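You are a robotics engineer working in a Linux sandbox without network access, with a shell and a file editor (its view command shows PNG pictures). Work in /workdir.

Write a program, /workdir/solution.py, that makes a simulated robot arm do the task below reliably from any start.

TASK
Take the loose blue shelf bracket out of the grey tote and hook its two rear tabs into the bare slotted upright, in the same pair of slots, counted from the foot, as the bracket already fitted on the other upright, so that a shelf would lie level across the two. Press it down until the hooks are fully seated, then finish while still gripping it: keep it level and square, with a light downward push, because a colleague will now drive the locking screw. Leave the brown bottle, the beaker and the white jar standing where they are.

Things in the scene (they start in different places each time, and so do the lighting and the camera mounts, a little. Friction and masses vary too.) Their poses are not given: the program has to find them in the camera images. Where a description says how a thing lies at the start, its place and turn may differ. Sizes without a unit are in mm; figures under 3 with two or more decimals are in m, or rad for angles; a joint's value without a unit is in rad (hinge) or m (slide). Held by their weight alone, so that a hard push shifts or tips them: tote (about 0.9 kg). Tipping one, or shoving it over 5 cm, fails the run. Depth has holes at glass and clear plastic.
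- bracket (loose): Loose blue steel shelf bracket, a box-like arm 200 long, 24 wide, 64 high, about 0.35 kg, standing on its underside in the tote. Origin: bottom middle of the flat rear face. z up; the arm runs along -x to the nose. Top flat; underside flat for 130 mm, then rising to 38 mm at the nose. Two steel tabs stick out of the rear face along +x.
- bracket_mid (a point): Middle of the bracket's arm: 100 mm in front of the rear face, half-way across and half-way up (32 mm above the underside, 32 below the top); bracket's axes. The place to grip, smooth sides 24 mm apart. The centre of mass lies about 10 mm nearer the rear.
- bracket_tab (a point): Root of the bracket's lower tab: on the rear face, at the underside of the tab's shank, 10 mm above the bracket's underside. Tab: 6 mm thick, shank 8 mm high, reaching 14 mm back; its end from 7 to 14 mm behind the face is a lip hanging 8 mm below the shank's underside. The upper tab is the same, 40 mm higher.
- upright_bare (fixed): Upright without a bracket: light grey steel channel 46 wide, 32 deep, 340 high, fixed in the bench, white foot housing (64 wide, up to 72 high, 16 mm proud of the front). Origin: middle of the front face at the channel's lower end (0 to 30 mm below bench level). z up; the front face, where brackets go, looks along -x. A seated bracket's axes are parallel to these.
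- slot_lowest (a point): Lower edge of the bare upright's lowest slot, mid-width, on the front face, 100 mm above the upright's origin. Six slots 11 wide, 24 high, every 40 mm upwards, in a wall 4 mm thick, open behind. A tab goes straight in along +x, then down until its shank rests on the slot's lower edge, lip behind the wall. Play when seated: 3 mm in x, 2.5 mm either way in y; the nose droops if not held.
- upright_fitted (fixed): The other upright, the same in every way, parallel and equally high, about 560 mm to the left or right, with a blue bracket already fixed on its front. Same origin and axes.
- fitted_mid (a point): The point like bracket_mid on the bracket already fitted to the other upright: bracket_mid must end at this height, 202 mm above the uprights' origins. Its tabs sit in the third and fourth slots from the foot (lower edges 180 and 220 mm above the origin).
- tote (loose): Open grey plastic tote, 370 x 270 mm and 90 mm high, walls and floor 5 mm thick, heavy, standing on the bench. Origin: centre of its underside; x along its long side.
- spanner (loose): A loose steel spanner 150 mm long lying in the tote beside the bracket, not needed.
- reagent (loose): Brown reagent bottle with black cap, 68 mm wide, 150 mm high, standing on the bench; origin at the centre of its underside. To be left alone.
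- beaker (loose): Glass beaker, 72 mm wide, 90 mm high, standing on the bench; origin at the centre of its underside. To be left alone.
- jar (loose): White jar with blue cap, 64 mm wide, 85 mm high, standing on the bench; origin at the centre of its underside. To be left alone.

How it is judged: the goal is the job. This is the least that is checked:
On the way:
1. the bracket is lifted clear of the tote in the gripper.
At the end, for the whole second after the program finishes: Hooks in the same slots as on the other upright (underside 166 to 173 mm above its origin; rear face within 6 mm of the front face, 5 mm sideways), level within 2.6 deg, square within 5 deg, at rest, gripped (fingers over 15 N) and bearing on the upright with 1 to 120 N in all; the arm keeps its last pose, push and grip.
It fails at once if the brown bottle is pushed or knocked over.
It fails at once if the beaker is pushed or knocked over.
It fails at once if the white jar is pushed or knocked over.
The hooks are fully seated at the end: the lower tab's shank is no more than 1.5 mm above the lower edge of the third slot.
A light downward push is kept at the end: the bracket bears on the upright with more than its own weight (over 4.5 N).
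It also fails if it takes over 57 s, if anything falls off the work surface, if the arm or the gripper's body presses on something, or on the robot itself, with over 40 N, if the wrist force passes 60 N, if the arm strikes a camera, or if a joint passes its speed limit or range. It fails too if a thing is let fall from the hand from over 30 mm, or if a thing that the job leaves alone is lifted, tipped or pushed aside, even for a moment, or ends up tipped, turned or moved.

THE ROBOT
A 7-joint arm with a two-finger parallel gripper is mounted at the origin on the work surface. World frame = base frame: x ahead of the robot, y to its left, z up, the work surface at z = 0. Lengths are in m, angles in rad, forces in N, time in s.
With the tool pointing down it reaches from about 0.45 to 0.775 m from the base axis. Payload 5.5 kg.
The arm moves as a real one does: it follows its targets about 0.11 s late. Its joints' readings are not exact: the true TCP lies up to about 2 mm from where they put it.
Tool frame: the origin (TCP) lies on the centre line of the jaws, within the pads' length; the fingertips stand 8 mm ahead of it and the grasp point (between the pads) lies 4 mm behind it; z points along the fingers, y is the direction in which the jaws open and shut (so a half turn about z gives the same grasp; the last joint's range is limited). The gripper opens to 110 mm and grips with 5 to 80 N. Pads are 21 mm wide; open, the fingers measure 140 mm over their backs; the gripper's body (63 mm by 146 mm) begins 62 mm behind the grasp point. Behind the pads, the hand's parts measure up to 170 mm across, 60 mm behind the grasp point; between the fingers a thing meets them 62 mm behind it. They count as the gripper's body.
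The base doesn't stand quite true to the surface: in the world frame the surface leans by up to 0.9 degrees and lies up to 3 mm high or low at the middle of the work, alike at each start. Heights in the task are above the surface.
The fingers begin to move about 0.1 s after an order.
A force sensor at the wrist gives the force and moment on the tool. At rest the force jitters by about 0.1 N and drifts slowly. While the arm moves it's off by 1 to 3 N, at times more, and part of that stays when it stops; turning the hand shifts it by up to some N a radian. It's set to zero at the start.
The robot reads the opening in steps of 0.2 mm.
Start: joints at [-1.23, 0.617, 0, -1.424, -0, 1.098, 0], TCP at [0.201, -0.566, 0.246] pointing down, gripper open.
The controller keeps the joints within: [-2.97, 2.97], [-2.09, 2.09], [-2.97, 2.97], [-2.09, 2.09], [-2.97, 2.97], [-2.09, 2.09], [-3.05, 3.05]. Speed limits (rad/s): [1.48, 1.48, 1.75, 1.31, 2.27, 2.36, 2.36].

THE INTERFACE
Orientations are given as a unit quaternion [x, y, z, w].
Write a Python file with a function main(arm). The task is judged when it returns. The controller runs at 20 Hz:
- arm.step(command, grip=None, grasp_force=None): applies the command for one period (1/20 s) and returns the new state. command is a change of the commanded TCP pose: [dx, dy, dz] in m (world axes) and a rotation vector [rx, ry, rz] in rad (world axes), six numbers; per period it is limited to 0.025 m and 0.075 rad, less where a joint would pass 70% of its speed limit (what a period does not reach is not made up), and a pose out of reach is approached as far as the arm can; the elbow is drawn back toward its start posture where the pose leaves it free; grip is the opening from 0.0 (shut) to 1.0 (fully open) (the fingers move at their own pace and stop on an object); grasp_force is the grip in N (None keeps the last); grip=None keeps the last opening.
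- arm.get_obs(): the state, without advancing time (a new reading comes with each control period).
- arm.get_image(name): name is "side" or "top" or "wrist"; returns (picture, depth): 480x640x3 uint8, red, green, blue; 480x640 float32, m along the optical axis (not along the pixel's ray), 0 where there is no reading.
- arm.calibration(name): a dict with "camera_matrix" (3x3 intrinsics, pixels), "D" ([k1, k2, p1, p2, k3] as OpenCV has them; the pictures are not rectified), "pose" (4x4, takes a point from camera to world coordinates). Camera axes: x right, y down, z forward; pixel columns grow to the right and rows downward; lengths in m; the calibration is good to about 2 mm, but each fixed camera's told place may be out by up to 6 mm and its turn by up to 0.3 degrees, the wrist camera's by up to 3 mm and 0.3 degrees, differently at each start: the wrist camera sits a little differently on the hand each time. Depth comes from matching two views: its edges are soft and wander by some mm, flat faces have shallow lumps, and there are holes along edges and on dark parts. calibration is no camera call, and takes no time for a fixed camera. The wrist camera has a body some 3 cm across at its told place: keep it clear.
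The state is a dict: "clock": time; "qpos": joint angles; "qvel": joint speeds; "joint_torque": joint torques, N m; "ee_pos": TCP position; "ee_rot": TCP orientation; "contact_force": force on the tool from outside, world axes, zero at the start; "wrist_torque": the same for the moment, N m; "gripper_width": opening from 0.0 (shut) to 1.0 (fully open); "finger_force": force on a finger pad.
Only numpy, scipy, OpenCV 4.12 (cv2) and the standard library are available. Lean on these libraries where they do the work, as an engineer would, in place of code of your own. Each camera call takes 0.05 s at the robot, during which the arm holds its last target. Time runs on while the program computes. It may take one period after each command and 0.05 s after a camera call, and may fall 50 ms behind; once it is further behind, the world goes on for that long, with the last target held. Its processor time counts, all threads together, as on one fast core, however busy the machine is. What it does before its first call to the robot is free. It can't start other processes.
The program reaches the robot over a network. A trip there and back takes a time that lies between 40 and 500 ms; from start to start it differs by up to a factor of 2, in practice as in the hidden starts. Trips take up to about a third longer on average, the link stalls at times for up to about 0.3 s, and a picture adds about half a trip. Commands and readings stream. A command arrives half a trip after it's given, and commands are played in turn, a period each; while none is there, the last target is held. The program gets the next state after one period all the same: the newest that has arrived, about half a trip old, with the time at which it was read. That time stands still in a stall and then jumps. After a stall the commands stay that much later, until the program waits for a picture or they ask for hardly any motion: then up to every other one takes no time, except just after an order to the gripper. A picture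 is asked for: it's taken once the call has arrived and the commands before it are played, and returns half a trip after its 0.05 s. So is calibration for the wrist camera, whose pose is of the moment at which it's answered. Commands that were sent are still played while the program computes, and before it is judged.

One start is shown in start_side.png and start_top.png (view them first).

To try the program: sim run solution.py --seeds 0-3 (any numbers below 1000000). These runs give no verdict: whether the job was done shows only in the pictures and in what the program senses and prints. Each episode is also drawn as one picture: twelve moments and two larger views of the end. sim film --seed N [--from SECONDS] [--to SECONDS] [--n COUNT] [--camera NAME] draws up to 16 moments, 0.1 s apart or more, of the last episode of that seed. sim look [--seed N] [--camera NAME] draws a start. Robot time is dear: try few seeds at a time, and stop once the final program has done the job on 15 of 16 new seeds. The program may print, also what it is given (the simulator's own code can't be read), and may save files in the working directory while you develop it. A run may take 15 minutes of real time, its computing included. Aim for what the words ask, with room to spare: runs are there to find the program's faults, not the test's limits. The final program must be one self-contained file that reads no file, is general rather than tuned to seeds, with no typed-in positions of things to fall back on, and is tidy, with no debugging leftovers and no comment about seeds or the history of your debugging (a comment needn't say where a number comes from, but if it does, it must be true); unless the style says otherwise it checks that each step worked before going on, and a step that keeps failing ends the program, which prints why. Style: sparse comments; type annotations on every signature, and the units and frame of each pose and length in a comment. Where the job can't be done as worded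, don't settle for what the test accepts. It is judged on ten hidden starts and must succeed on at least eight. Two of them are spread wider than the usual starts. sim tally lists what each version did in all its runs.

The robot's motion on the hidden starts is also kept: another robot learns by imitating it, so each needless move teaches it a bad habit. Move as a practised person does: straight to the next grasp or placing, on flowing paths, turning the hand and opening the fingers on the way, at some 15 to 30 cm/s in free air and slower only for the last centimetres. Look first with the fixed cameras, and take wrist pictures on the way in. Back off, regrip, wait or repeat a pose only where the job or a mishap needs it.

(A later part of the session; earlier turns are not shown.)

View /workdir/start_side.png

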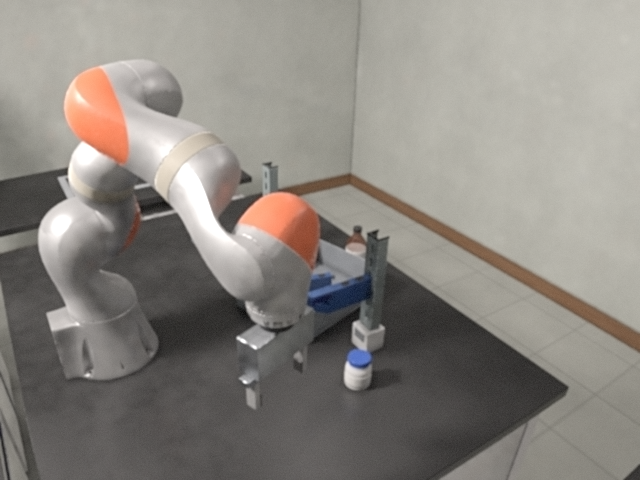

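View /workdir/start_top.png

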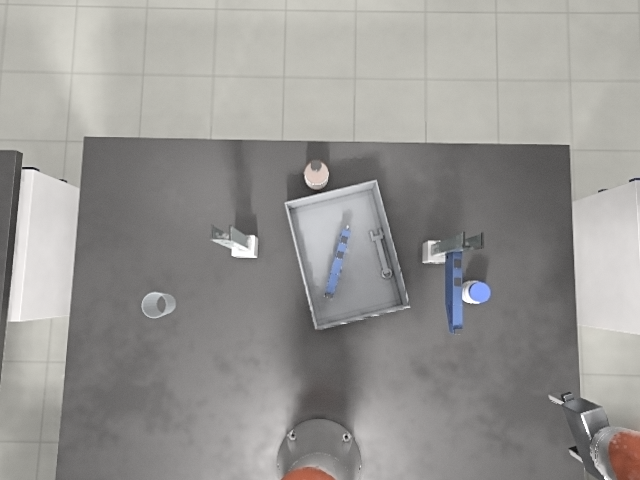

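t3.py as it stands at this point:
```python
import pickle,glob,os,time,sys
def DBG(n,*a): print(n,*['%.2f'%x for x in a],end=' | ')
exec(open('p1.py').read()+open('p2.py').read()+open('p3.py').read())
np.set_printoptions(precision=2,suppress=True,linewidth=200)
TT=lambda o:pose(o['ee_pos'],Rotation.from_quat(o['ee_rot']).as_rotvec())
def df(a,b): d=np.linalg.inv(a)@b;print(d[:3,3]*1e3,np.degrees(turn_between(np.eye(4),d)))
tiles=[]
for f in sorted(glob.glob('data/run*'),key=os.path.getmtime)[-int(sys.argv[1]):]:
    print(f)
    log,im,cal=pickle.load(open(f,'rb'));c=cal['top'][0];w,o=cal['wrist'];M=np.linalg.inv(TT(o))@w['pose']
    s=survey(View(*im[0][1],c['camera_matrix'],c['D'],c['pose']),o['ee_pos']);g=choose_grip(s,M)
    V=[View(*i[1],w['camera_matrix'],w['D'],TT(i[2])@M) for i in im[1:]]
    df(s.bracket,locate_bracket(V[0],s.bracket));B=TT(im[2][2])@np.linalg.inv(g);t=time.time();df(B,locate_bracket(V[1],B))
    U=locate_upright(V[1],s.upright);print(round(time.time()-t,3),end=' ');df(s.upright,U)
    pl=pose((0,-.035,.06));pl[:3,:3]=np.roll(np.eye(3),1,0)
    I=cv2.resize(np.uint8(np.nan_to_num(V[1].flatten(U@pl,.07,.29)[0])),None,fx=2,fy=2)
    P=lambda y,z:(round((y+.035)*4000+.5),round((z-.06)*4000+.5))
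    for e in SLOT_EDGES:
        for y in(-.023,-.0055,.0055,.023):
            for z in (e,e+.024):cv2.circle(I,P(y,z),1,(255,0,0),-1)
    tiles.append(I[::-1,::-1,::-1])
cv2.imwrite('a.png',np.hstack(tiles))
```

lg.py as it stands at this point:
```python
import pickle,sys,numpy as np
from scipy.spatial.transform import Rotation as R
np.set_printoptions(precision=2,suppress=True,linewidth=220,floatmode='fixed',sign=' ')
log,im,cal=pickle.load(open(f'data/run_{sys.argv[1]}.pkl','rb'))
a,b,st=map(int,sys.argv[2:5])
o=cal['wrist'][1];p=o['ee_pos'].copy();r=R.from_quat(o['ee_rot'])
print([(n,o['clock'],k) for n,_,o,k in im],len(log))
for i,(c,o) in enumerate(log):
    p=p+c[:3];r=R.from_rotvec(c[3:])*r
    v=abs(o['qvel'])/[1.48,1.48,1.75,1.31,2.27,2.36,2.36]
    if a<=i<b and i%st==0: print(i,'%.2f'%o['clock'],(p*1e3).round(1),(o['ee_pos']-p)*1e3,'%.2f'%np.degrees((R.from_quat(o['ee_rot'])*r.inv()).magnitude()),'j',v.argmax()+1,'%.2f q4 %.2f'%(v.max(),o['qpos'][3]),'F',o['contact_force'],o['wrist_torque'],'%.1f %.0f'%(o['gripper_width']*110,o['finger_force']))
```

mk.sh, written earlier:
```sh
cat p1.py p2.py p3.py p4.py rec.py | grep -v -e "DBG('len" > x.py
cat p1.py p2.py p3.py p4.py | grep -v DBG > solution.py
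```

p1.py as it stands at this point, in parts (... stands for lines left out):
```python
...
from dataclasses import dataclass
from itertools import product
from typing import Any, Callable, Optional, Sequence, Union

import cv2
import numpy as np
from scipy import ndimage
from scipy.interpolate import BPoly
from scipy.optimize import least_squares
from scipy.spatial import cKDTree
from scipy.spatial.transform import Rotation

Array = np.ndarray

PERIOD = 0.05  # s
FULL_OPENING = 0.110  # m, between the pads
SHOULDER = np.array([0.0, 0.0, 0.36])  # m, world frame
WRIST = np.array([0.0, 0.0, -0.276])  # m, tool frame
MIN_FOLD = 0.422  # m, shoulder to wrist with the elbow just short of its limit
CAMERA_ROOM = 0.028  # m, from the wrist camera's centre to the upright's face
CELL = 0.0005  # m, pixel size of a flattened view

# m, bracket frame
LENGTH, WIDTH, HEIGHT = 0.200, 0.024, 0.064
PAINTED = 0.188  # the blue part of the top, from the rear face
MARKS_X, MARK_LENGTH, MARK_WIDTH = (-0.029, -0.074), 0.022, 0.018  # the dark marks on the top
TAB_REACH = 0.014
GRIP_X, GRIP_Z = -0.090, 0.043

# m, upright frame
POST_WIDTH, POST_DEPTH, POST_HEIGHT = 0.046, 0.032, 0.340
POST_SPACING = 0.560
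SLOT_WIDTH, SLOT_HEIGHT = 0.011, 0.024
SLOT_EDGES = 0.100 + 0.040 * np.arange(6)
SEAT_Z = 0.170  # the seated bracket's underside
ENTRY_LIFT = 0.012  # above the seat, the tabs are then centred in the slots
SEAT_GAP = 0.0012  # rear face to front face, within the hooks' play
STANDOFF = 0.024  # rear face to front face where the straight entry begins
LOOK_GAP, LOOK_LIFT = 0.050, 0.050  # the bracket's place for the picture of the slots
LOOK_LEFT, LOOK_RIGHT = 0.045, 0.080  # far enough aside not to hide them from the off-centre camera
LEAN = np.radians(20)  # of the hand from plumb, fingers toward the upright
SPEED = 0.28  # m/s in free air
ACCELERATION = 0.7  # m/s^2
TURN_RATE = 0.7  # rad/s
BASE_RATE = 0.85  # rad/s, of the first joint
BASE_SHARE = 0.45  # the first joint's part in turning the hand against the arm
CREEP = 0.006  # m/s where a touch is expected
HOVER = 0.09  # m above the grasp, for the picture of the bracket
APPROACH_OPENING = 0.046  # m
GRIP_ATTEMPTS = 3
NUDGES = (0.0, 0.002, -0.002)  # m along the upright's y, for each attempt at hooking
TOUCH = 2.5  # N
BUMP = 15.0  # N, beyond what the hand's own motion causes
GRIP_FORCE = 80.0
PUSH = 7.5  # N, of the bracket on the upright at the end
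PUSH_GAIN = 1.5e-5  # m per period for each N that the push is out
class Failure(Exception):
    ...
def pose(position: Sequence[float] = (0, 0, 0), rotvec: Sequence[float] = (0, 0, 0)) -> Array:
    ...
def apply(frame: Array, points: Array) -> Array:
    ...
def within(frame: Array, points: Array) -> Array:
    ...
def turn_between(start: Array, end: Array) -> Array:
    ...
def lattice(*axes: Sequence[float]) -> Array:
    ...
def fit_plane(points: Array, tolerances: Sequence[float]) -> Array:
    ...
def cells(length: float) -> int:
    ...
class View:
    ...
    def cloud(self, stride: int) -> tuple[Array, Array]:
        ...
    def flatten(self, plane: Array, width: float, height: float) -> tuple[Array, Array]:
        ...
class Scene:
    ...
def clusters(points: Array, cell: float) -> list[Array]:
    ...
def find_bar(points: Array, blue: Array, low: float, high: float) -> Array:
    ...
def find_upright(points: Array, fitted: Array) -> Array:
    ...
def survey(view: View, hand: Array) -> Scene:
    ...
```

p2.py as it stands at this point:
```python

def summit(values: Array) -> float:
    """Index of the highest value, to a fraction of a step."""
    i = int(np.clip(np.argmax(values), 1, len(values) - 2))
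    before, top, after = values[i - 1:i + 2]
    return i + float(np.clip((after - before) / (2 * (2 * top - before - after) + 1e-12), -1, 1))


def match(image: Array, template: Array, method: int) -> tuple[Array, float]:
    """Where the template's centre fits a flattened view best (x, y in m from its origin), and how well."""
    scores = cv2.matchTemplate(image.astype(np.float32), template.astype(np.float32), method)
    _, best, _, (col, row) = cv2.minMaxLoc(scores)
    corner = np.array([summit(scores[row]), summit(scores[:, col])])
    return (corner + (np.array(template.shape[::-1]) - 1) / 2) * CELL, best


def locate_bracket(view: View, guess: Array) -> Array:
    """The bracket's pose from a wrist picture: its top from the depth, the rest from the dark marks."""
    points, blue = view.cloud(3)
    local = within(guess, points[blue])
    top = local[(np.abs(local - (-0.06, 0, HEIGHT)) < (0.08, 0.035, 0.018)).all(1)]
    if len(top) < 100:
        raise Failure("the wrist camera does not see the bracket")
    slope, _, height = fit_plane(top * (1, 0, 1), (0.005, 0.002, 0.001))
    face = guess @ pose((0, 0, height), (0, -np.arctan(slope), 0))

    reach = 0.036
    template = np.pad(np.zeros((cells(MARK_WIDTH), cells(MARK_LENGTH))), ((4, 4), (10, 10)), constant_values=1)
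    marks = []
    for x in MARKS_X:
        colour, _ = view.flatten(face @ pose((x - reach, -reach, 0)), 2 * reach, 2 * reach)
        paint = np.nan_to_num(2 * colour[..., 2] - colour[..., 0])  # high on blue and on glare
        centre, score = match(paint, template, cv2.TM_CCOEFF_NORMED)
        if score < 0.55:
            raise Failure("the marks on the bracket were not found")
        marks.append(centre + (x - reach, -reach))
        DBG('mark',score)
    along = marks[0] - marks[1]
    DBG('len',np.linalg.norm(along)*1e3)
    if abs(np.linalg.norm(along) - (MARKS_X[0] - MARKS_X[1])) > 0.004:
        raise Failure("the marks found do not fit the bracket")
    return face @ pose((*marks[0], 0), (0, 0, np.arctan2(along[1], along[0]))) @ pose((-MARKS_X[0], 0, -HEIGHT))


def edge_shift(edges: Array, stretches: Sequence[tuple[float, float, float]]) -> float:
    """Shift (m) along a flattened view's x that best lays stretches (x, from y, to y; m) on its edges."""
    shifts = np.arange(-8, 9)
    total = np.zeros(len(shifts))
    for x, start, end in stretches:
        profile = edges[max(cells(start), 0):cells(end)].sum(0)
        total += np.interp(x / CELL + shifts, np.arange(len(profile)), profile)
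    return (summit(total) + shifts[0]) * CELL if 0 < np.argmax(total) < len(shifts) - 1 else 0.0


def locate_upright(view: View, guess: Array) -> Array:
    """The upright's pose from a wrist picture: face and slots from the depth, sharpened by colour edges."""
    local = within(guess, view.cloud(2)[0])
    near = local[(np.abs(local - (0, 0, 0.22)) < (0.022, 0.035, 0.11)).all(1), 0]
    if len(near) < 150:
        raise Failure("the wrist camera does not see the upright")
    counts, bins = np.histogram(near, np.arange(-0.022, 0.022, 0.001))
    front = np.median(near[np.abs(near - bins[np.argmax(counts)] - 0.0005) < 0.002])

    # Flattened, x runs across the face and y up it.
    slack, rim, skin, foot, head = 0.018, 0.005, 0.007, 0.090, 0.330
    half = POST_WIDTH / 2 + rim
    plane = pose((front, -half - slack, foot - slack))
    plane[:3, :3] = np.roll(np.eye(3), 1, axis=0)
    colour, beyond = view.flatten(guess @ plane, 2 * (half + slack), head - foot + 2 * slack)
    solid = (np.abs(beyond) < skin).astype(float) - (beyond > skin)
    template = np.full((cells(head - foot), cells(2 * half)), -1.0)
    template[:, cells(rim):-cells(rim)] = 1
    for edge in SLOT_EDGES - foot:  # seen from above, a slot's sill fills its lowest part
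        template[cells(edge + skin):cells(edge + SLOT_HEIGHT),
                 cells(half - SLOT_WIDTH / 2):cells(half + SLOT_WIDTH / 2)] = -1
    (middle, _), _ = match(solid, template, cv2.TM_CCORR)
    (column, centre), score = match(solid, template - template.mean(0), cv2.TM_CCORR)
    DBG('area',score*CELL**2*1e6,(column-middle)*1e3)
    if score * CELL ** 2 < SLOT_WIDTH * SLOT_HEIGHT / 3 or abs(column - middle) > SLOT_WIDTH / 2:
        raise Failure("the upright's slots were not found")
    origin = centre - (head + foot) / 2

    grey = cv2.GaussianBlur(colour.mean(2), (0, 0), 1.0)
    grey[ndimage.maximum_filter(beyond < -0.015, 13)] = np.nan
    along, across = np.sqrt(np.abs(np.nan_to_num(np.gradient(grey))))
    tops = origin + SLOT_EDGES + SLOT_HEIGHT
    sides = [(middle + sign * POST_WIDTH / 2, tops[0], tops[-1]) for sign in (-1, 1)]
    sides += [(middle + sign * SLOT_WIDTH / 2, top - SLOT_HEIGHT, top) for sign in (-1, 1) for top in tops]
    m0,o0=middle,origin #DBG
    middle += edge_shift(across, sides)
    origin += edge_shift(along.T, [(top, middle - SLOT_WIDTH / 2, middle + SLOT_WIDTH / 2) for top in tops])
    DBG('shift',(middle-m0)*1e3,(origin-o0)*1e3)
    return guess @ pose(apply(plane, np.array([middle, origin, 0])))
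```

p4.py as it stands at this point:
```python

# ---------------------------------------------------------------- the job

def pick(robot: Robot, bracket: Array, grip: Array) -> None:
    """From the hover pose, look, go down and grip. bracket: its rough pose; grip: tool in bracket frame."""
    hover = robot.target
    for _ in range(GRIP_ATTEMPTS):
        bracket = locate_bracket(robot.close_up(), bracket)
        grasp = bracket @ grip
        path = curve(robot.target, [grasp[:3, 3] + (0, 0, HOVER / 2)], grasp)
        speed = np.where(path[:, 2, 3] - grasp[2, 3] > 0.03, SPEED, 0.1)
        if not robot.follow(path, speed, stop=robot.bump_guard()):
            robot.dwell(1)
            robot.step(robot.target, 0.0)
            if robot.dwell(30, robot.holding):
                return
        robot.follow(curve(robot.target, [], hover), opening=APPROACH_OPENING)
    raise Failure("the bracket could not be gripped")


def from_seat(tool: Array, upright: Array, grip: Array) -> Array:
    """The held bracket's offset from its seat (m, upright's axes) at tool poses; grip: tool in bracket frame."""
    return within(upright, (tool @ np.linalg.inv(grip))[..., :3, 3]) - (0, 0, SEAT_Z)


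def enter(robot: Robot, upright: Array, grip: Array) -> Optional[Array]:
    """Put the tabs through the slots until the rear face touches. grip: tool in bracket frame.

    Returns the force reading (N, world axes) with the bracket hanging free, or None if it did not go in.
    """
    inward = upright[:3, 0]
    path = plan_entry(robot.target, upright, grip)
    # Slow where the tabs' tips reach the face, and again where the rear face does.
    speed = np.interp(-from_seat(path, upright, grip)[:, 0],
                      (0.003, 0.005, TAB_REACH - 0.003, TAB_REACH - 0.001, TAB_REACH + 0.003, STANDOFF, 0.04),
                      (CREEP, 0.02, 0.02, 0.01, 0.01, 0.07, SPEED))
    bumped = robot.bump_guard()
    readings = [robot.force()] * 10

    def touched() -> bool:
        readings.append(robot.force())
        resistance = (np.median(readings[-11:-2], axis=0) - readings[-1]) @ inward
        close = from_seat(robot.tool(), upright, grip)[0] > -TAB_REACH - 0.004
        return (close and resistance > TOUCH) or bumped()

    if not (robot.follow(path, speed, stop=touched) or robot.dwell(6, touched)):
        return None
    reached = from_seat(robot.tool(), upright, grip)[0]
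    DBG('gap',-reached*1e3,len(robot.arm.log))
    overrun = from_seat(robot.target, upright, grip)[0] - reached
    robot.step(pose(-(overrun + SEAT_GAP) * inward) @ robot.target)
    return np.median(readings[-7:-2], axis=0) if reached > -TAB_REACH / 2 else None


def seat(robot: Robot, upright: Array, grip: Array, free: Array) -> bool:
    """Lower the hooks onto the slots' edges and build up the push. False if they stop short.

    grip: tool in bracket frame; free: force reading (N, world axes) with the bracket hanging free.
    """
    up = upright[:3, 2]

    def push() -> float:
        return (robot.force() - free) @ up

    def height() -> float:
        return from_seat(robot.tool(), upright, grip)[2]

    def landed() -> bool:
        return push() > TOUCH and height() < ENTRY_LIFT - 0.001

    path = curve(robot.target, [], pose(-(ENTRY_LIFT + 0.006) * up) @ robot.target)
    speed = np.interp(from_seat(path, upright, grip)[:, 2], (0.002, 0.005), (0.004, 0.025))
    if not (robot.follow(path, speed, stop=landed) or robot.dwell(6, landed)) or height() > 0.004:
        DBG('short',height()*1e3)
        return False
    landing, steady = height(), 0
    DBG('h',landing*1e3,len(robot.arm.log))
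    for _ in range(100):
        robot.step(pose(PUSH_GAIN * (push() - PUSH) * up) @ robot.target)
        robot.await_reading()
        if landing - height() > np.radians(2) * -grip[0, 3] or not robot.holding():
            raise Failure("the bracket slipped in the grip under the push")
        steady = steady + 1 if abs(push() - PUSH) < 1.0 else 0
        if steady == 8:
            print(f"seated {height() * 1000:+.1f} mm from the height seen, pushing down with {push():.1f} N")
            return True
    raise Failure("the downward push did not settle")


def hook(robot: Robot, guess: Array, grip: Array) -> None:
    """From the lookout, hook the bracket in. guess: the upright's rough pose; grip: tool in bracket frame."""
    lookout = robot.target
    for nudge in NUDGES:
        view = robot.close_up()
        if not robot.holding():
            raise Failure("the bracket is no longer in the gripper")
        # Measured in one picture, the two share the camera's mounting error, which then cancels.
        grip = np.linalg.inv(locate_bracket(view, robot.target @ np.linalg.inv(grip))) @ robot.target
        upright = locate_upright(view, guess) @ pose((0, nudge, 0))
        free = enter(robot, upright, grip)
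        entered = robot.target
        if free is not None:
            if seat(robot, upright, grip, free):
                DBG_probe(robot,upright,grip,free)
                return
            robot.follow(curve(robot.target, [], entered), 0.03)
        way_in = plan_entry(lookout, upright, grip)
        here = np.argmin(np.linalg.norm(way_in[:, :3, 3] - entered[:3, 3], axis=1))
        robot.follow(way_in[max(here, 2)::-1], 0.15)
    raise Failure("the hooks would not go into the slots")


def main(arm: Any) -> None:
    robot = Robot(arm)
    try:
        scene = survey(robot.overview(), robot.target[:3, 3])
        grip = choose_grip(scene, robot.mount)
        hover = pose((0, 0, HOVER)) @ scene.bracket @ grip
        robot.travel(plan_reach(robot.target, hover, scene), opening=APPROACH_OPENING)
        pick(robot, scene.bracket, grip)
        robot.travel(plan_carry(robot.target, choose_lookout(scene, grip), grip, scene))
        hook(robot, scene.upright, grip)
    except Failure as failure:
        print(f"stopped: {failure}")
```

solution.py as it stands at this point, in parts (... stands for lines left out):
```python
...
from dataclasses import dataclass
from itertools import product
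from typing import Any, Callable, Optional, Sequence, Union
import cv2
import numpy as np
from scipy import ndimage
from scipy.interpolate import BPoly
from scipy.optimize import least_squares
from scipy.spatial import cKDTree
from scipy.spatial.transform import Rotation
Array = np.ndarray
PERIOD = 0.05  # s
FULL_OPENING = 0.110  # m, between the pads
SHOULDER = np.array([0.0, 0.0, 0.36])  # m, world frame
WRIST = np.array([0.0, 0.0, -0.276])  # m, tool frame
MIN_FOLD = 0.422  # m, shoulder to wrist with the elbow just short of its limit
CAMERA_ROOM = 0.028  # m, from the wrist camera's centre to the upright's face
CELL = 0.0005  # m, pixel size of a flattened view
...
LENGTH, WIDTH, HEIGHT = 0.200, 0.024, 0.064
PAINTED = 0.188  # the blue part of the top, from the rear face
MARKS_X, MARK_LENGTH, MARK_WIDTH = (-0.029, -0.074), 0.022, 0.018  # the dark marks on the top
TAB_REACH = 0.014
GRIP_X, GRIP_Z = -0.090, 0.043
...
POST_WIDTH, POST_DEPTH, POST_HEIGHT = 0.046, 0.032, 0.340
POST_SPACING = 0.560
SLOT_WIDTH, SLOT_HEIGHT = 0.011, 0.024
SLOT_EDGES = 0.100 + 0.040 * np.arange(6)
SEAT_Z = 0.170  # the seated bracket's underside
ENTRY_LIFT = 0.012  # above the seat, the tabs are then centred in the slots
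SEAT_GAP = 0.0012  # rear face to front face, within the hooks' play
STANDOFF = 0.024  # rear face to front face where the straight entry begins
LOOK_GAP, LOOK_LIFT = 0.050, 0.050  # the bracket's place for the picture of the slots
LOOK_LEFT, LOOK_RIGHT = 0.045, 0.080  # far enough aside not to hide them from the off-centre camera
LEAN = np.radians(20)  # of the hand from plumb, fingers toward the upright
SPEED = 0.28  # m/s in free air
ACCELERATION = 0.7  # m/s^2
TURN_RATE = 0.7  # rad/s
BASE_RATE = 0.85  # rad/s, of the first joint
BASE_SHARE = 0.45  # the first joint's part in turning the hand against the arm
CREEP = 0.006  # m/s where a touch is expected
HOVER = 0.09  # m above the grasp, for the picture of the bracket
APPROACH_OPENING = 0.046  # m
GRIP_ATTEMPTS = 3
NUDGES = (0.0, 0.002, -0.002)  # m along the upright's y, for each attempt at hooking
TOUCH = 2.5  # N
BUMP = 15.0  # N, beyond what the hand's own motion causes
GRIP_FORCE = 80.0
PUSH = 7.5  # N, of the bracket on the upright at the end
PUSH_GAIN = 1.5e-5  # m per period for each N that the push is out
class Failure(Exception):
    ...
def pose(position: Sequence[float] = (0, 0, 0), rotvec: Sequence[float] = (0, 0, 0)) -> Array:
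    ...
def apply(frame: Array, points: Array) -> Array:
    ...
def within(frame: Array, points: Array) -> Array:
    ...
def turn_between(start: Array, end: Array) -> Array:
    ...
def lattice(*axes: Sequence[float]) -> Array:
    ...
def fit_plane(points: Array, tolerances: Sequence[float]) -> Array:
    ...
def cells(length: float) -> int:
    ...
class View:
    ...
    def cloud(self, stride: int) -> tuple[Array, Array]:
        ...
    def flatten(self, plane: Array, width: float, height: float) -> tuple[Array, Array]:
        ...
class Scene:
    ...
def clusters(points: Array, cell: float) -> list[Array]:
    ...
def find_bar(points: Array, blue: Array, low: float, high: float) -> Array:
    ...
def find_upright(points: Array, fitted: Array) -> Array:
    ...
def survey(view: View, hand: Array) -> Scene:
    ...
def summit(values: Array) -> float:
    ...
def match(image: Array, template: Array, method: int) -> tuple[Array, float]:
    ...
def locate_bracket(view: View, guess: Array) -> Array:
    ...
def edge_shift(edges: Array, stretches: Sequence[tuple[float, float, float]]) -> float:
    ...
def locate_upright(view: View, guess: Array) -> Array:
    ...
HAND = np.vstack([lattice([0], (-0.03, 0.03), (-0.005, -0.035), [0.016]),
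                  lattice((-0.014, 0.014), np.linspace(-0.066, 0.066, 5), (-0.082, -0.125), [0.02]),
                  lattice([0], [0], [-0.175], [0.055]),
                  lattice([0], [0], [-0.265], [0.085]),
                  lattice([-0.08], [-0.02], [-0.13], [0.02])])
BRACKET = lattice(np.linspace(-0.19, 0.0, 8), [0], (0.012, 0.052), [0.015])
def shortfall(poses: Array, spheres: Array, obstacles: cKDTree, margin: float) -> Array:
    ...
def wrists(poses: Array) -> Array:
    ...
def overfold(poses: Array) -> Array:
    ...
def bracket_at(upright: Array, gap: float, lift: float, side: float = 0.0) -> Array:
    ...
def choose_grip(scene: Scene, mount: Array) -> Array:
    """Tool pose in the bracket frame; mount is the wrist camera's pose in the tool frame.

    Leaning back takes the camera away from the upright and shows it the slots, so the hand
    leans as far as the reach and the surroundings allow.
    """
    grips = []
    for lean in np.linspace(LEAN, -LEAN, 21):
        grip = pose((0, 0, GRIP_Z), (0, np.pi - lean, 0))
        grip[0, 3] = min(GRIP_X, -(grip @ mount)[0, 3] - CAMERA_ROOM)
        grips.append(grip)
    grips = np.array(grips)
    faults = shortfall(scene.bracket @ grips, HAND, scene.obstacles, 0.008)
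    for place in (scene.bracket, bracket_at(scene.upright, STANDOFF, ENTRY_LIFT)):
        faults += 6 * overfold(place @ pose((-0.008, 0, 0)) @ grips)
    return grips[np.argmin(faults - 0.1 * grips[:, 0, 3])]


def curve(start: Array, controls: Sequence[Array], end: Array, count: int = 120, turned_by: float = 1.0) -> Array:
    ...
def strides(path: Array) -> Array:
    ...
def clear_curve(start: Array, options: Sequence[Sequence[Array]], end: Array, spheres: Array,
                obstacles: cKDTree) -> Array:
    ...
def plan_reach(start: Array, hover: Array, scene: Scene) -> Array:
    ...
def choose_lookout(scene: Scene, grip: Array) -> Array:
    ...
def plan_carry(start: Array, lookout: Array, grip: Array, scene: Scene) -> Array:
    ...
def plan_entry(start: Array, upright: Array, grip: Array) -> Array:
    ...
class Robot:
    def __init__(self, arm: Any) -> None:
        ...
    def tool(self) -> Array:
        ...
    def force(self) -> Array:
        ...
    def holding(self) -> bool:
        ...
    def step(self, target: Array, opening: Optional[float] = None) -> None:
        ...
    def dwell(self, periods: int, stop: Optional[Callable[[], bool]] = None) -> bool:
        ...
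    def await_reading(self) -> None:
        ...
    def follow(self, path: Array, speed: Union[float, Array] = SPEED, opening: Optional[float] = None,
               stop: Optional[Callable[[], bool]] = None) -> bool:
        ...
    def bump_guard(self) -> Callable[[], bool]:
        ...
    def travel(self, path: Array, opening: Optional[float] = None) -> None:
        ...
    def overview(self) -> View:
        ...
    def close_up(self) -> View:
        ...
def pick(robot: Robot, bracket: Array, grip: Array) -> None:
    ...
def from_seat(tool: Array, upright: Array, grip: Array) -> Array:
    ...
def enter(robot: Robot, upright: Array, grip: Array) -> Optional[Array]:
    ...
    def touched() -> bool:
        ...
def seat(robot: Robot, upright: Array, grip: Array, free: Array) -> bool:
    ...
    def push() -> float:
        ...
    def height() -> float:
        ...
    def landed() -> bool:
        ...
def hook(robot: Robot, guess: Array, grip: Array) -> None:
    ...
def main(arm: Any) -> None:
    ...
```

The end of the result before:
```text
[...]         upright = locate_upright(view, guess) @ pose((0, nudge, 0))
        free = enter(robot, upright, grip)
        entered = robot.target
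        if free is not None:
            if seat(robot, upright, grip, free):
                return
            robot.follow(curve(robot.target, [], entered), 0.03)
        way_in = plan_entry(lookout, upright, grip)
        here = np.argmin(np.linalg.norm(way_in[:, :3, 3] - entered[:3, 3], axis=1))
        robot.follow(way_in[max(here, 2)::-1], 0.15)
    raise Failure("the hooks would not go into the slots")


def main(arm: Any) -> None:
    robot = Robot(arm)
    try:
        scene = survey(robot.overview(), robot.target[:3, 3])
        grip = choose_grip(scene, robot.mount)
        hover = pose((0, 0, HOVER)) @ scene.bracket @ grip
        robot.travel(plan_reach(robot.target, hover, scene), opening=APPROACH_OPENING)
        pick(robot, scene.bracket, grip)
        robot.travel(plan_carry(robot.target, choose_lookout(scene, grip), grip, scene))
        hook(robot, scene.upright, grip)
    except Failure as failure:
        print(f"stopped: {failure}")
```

```bash
cd /workdir; python3 - <<'E'
s=open('p1.py').read()
s=s.replace("from scipy.optimize import least_squares\n","").replace("APPROACH_OPENING = 0.046","APPROACH_OPENING = 0.050")
s=s.replace("GRIP_X, GRIP_Z = -0.090, 0.043","GRIP_X, GRIP_Z = -0.090, 0.043  # at the centre of mass, high enough for the hand to clear the tote's rim")
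open('p1.py','w').write(s)
s=open('p2.py').read()
a=s.index("    reach = 0.036");b=s.index("\n\ndef edge_shift")
s=s[:a]+'''    marks = [(x, place) for x in MARKS_X if (place := find_mark(view, face, x)) is not None]
    if not marks:
        raise Failure("the marks on the bracket were not found")
    (x, place), (other_x, other_place) = marks[0], marks[-1]
    along = place - other_place  # zero with only one mark in view, which keeps the guess's heading
    if abs(np.linalg.norm(along) - (x - other_x)) > 0.004:
        raise Failure("the marks found do not fit the bracket")
    return face @ pose((*place, 0), (0, 0, np.arctan2(along[1], along[0]))) @ pose((-x, 0, -HEIGHT))
'''+s[b:]
s=s.replace("def locate_bracket",'''def find_mark(view: View, face: Array, x: float) -> Optional[Array]:
    """Centre of the dark mark expected at x, if it is wholly in view; both in m in the frame of the pose face."""
    reach = 0.036
    colour, _ = view.flatten(face @ pose((x - reach, -reach, 0)), 2 * reach, 2 * reach)
    paint = 2 * colour[..., 2] - colour[..., 0]  # high on blue and on glare
    template = np.pad(np.zeros((cells(MARK_WIDTH), cells(MARK_LENGTH))), ((4, 4), (10, 10)), constant_values=1)
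    centre, score = match(np.nan_to_num(paint), template, cv2.TM_CCOEFF_NORMED)
    cut_off = ndimage.maximum_filter(np.isnan(paint), template.shape)[cells(centre[1]), cells(centre[0])]
    DBG('mark',score,cut_off)
    return None if score < 0.65 or cut_off else centre + (x - reach, -reach)


def locate_bracket''')
s=s.replace("# Flattened, x runs across the face and y up it.","# Flattened, x runs across the face and y up it; margins and heights in m, upright frame.")
open('p2.py','w').write(s)
s=open('p4.py').read()
s=s.replace("        hover = pose((0, 0, HOVER)) @ scene.bracket @ grip\n","""        # A hand that leans forward comes in along its fingers, which keeps the marks in view.
        hover = scene.bracket @ pose((HOVER * max(-grip[0, 2], 0), 0, HOVER)) @ grip
""")
open('p4.py','w').write(s)
E
sh mk.sh; for L in -10 -20; do sed "s/np.linspace(LEAN, -LEAN, 21)/[np.radians($L)]/" x.py > y.py; sim run y.py --seeds 11 | grep -v printed; done
```

```text
seed 11: ran (20.86 s, 0.06 s of it while the program computed)
  peaks (forces smoothed over 0.04 s; joint_speed as a share of its limit): {'wrist_N': 16.2, 'joint_speed': 0.48}
    mark 0.94 0.00 | mark 0.94 0.00 | mark 0.47 1.00 | mark 0.95 0.00 | area 1350.96 -0.05 | shift 0.45 0.86 | gap 1.08 206.00 | h 1.65 225.00 | seated +0.7 mm from the height seen, pushing down with 8.0 N
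    push1s -1.35 -0.36 7.65 | mark 0.47 1.00 | mark 0.84 0.00 | pitch -0.78 | PLAY +y -y +x -x 3.09 2.40 1.09 1.96 | key 0.46771
seed 11 drawn, picture: /workdir/pics/film_33_11.png
1 run
seed 11: ran (21.27 s, 0.07 s of it while the program computed)
  peaks (forces smoothed over 0.04 s; joint_speed as a share of its limit): {'wrist_N': 14.13, 'joint_speed': 0.46}
    mark 0.47 0.00 | mark 0.94 0.00 | mark 0.47 1.00 | mark 0.96 0.00 | area 1150.19 1.39 | shift 0.30 -0.07 | gap 1.00 212.00 | h 1.34 233.00 | seated +0.2 mm from the height seen, pushing down with 7.0 N
    push1s -1.53 -0.30 7.13 | mark 0.49 1.00 | mark 0.85 0.00 | pitch -0.80 | PLAY +y -y +x -x 3.62 2.32 1.23 1.89 | key 0.46771
seed 11 drawn, picture: /workdir/pics/film_34_11.png
1 run
```

```bash
cd /workdir; grep -n -i -e dbg -e seed solution.py; awk 'length>120' solution.py; sim run solution.py --seeds 5000-5015 | grep -v -e printed -e drawn | sed 's/peaks (.*):/ /' | paste - - -; python3 - <<'E'
import glob,cv2,numpy as np
fs=sorted(glob.glob('pics/film_*_50??.png'))
ims=[cv2.resize(cv2.imread(f)[675:],None,fx=.66,fy=.55,interpolation=cv2.INTER_AREA) for f in fs]
cv2.imwrite('a.png',np.vstack([np.hstack(ims[i:i+2]) for i in range(0,len(ims)-1,2)]));print(len(fs))
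E
```

View /workdir/a.png

```text
seed 5000: ran (13.83 s, 0.05 s of it while the program computed)	    {'wrist_N': 16.84, 'joint_speed': 0.49}	    seated -0.2 mm from the height seen, pushing down with 6.9 N
seed 5001: ran (14.02 s, 0.17 s of it while the program computed)	    {'wrist_N': 14.89, 'joint_speed': 0.43}	    seated -0.6 mm from the height seen, pushing down with 7.4 N
seed 5002: ran (13.32 s)	    {'wrist_N': 11.32, 'joint_speed': 0.48}	    seated -0.2 mm from the height seen, pushing down with 7.5 N
seed 5003: ran (12.57 s, 0.05 s of it while the program computed)	    {'wrist_N': 11.56, 'joint_speed': 0.5}	    seated -0.7 mm from the height seen, pushing down with 8.2 N
seed 5004: ran (13.35 s)	    {'wrist_N': 16.81, 'joint_speed': 0.58}	    seated -0.6 mm from the height seen, pushing down with 7.4 N
seed 5005: ran (14.59 s, 0.14 s of it while the program computed)	    {'wrist_N': 20.57, 'joint_speed': 0.6}	    seated -0.5 mm from the height seen, pushing down with 8.0 N
seed 5006: ran (15.26 s)	    {'wrist_N': 20.32, 'joint_speed': 0.54}	    seated -1.1 mm from the height seen, pushing down with 7.8 N
seed 5007: ran (13.88 s)	    {'wrist_N': 22.69, 'joint_speed': 0.39}	    seated -0.3 mm from the height seen, pushing down with 6.8 N
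seed 5008: ran (14.12 s, 0.16 s of it while the program computed)	    {'wrist_N': 14.18, 'joint_speed': 0.43}	    seated -0.7 mm from the height seen, pushing down with 7.0 N
seed 5009: ran (14.66 s)	    {'wrist_N': 14.81, 'joint_speed': 0.46}	    seated -1.3 mm from the height seen, pushing down with 7.2 N
seed 5010: ran (13.67 s, 0.13 s of it while the program computed)	    {'wrist_N': 16.85, 'joint_speed': 0.46}	    seated +0.4 mm from the height seen, pushing down with 7.0 N
seed 5011: ran (18.31 s, 0.05 s of it while the program computed)	    {'wrist_N': 31.83, 'joint_speed': 0.45}	    seated -0.6 mm from the height seen, pushing down with 7.4 N
seed 5012: ran (12.82 s)	    {'wrist_N': 7.5, 'joint_speed': 0.68}	    seated +0.7 mm from the height seen, pushing down with 7.1 N
seed 5013: ran (13.41 s)	    {'wrist_N': 7.9, 'joint_speed': 0.5}	    seated +0.5 mm from the height seen, pushing down with 6.8 N
seed 5014: ran (13.72 s)	    {'wrist_N': 12.46, 'joint_speed': 0.42}	    seated +0.1 mm from the height seen, pushing down with 7.3 N
seed 5015: ran (13.5 s)	    {'wrist_N': 10.81, 'joint_speed': 0.59}	    seated -0.9 mm from the height seen, pushing down with 7.4 N
16 run		
16
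```

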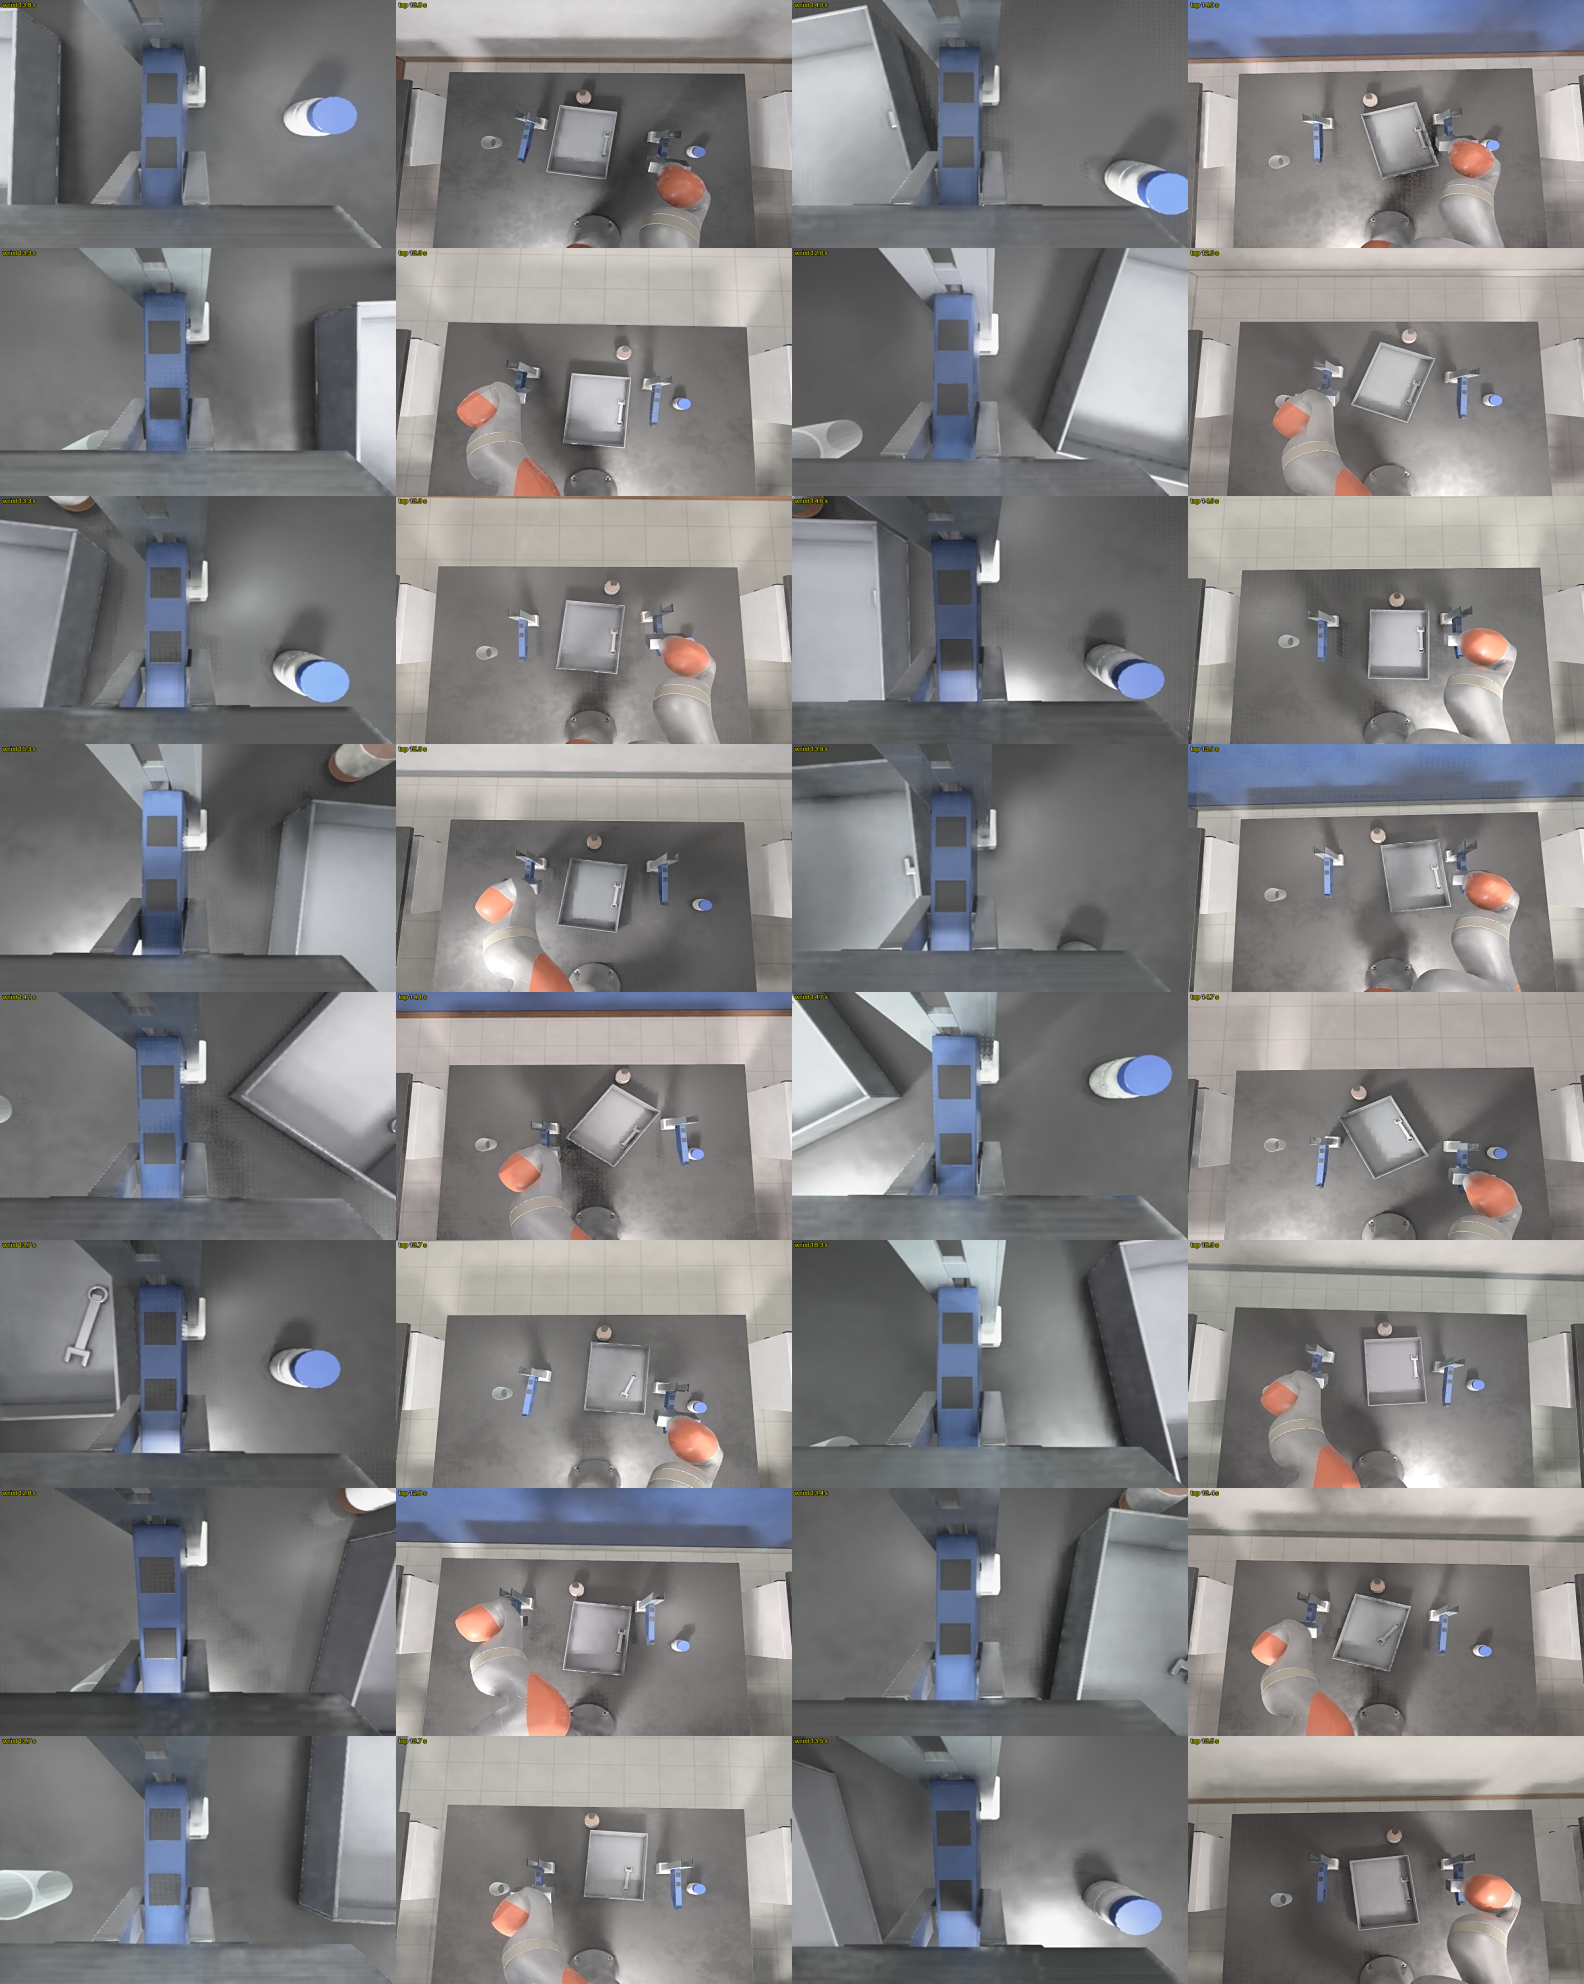

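```bash
cd /workdir; sim run x.py --seeds 5011 | tee o.txt; python3 t3.py 1 | tail -1; k=$(grep -o 'key [0-9.]*' o.txt | cut -c5-); python3 lg.py $k 150 230 2 | cut -c1-140
```

```text
seed 5011: ran (23.89 s, 0.08 s of it while the program computed)
  peaks (forces smoothed over 0.04 s; joint_speed as a share of its limit): {'wrist_N': 31.42, 'joint_speed': 0.45}
  printed:
    mark 0.90 0.00 | mark 0.95 0.00 | mark 0.96 0.00 | mark 0.96 0.00 | area 1320.04 -0.24 | shift 1.74 0.54 | gap 0.67 186.00 | short 10.94 | mark 0.96 0.00 | mark 0.96 0.00 | area 1323.36 -0.20 | shift 1.46 0.80 | gap 0.70 273.00 | h 0.03 299.00 | seated -0.5 mm from the height seen, pushing down with 8.2 N
    push1s -1.13 -0.52 7.71 | mark 0.96 0.00 | mark 0.96 0.00 | pitch -0.46 | PLAY +y -y +x -x 0.41 4.89 0.97 2.14 | key 0.47478
seed 5011 drawn, picture: /workdir/pics/film_51_5011.png
1 run
area 1320.04 -0.24 | shift 1.74 0.54 | 0.045 [ 2.35  1.87 -1.39] [0. 0. 0.]
[('top', 0.1917, 0), ('wrist', 3.5, 60), ('wrist', 7.15, 127), ('wrist', 12.2167, 222), ('wrist', 17.95, 333)] 424
150 8.35 [ 531.30  283.20  204.20] [-1.76  0.06 -0.16] 0.02 j 4 0.01 q4 -1.73 F [ 0.70  0.66 -3.01] [ 0.11  0.73  0.02] 23.6 80
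152 8.45 [ 532.30  283.10  204.20] [-2.25  0.08 -0.18] 0.02 j 3 0.02 q4 -1.72 F [ 0.93  0.49 -3.13] [ 0.10  0.70  0.01] 23.6 80
154 8.55 [ 533.20  283.00  204.20] [-3.14  0.17 -0.18] 0.02 j 3 0.02 q4 -1.72 F [ 0.75  0.42 -3.23] [ 0.10  0.71  0.02] 23.6 80
156 8.65 [ 534.20  283.00  204.30] [-3.69  0.20 -0.22] 0.03 j 3 0.02 q4 -1.72 F [ 0.77  0.60 -3.19] [ 0.10  0.71  0.01] 23.6 80
158 8.74 [ 535.40  282.90  204.30] [-4.02  0.23 -0.19] 0.02 j 3 0.02 q4 -1.72 F [ 0.75  0.32 -3.20] [ 0.10  0.72  0.00] 23.6 80
160 8.85 [ 537.20  282.70  204.30] [-4.76  0.33 -0.19] 0.02 j 4 0.02 q4 -1.72 F [ 1.02  0.56 -3.42] [ 0.10  0.71  0.02] 23.6 80
162 8.95 [ 539.10  282.50  204.30] [-5.75  0.39 -0.22] 0.03 j 4 0.02 q4 -1.72 F [ 0.75  0.47 -3.37] [ 0.09  0.71 -0.00] 23.6 80
164 9.05 [ 541.10  282.40  204.30] [-6.69  0.45 -0.22] 0.03 j 4 0.02 q4 -1.71 F [ 0.70  0.39 -3.21] [ 0.09  0.72  0.01] 23.6 80
166 9.15 [ 543.00  282.20  204.30] [-7.24  0.49 -0.25] 0.03 j 4 0.03 q4 -1.71 F [ 0.74  0.31 -3.21] [ 0.10  0.73  0.02] 23.6 80
168 9.24 [ 544.20  282.10  204.30] [-6.66  0.41 -0.21] 0.02 j 4 0.04 q4 -1.71 F [ 0.73  0.41 -3.02] [ 0.10  0.71  0.01] 23.6 80
170 9.34 [ 544.80  282.10  204.40] [-5.41  0.35 -0.20] 0.02 j 4 0.04 q4 -1.70 F [ 0.76  0.47 -3.31] [ 0.10  0.71  0.01] 23.6 80
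172 9.45 [ 545.40  282.00  204.40] [-3.89  0.21 -0.22] 0.03 j 4 0.04 q4 -1.70 F [ 1.08  0.52 -3.25] [ 0.10  0.70  0.01] 23.6 80
174 9.54 [ 546.00  282.00  204.40] [-2.95  0.14 -0.18] 0.02 j 4 0.03 q4 -1.69 F [ 0.91  0.44 -3.43] [ 0.09  0.69  0.01] 23.6 80
176 9.65 [ 546.60  281.90  204.40] [-2.45  0.14 -0.17] 0.02 j 4 0.02 q4 -1.69 F [ 1.00  0.33 -3.40] [ 0.10  0.70  0.01] 23.6 80
178 9.74 [ 547.20  281.90  204.40] [-2.39  0.09 -0.17] 0.02 j 3 0.01 q4 -1.69 F [ 0.92  0.44 -3.27] [ 0.09  0.70  0.01] 23.6 80
180 9.84 [ 547.80  281.80  204.40] [-2.41  0.14 -0.19] 0.02 j 3 0.01 q4 -1.69 F [ 0.81  0.39 -3.41] [ 0.10  0.71  0.01] 23.6 80
182 9.95 [ 548.40  281.80  204.40] [-2.33  0.09 -0.16] 0.02 j 3 0.01 q4 -1.68 F [ 1.00  0.46 -3.36] [ 0.11  0.70  0.02] 23.6 80
184 10.05 [ 548.90  281.70  204.40] [-2.33  0.05 -0.19] 0.03 j 3 0.01 q4 -1.68 F [ 0.90  0.39 -3.39] [ 0.10  0.71  0.02] 23.6 80
186 10.15 [ 545.60  282.00  204.40] [ 1.20 -0.19 -0.29] 0.08 j 5 0.01 q4 -1.68 F [-10.78   1.14  -0.88] [ 0.20  2.53  0.02] 23.6 80
188 10.24 [ 545.60  282.00  202.30] [ 1.25 -0.19  1.53] 0.15 j 5 0.01 q4 -1.68 F [-19.17   1.39   0.92] [ 0.25  3.79  0.02] 23.6 80
190 10.34 [ 545.60  282.00  199.80] [ 1.35 -0.13  3.82] 0.21 j 5 0.01 q4 -1.68 F [-28.17   1.80   2.83] [ 0.30  5.17  0.02] 23.6 80
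192 10.43 [ 545.60  282.00  199.30] [ 1.21 -0.08  4.16] 0.24 j 4 0.03 q4 -1.68 F [-17.64   1.86  -1.25] [ 0.29  3.71  0.09] 23.6 80
194 10.55 [ 545.60  282.00  202.20] [ 0.40 -0.05  1.27] 0.02 j 4 0.03 q4 -1.68 F [ 0.77  0.33 -2.82] [ 0.11  0.70  0.01] 23.6 80
196 10.65 [ 545.60  282.00  204.40] [-0.02 -0.07 -2.97] 0.02 j 2 0.02 q4 -1.69 F [ 0.98  0.14 -3.14] [ 0.09  0.69  0.02] 23.6 80
198 10.75 [ 542.40  282.30  204.30] [ 3.06 -0.44 -4.96] 0.03 j 3 0.01 q4 -1.69 F [ 0.99  0.55 -4.34] [ 0.11  0.73  0.01] 23.6 80
200 10.85 [ 532.70  283.10  204.20] [12.72 -1.27 -3.96] 0.04 j 2 0.02 q4 -1.69 F [ 0.91  0.60 -3.39] [ 0.10  0.70  0.01] 23.6 80
202 10.95 [ 518.50  283.70  204.40] [26.95 -1.79 -1.66] 0.03 j 2 0.02 q4 -1.69 F [ 0.72  0.59 -2.71] [ 0.09  0.68  0.01] 23.6 80
204 11.04 [ 506.70  277.00  208.10] [38.05  5.05 -4.15] 0.02 j 4 0.04 q4 -1.69 F [ 2.12  0.36 -2.96] [ 0.10  0.60  0.03] 23.6 80
206 11.15 [ 499.80  265.70  213.80] [39.26 16.70 -9.68] 0.03 j 4 0.16 q4 -1.70 F [ 2.75  0.22 -3.15] [ 0.09  0.57  0.01] 23.6 80
208 11.24 [ 495.60  253.30  220.00] [ 33.50  29.85 -15.90] 0.03 j 4 0.24 q4 -1.73 F [ 1.29  0.32 -3.24] [ 0.11  0.63  0.03] 23.6 80
210 11.35 [ 492.70  240.70  226.30] [ 22.21  40.64 -20.77] 0.03 j 4 0.29 q4 -1.77 F [ 0.36  1.72 -4.28] [ 0.24  0.79  0.07] 23.6 80
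212 11.44 [ 490.60  227.90  232.60] [ 15.14  46.20 -23.28] 0.04 j 4 0.26 q4 -1.80 F [-0.26  0.90 -3.63] [ 0.17  0.78  0.03] 23.6 80
214 11.55 [ 488.80  215.20  238.90] [ 10.09  46.80 -23.38] 0.03 j 4 0.21 q4 -1.83 F [ 0.28  0.74 -3.89] [ 0.14  0.74  0.03] 23.6 80
216 11.65 [ 487.70  206.60  243.20] [  7.23  43.17 -21.50] 0.03 j 2 0.19 q4 -1.86 F [ 0.10  1.08 -3.17] [ 0.11  0.73  0.01] 23.6 80
218 11.75 [ 487.30  203.70  244.60] [  4.83  33.35 -16.64] 0.03 j 2 0.18 q4 -1.88 F [ 0.93  0.71 -3.07] [ 0.11  0.71  0.01] 23.6 80
220 11.84 [ 487.30  203.70  244.60] [  2.93  21.63 -10.82] 0.02 j 2 0.18 q4 -1.90 F [ 0.94  0.36 -3.56] [ 0.11  0.70  0.01] 23.6 80
222 12.26 [ 487.40  204.50  244.20] [-0.20 -0.81  0.23] 0.02 j 2 0.00 q4 -1.93 F [ 0.99  0.38 -3.16] [ 0.09  0.70  0.02] 23.6 80
224 12.36 [ 488.20  210.60  241.20] [-1.00 -6.81  3.16] 0.02 j 2 0.01 q4 -1.93 F [ 0.96  0.12 -3.01] [ 0.07  0.70  0.01] 23.6 80
226 12.47 [ 489.80  222.80  235.30] [ -2.21 -16.41   7.81] 0.04 j 2 0.07 q4 -1.92 F [ 0.65 -1.26 -2.40] [-0.02  0.71 -0.03] 23.6 80
228 12.57 [ 492.80  241.10  226.40] [ -4.10 -26.79  12.84] 0.05 j 2 0.15 q4 -1.91 F [ 1.20 -1.45 -2.65] [-0.04  0.70 -0.04] 23.6 80
```

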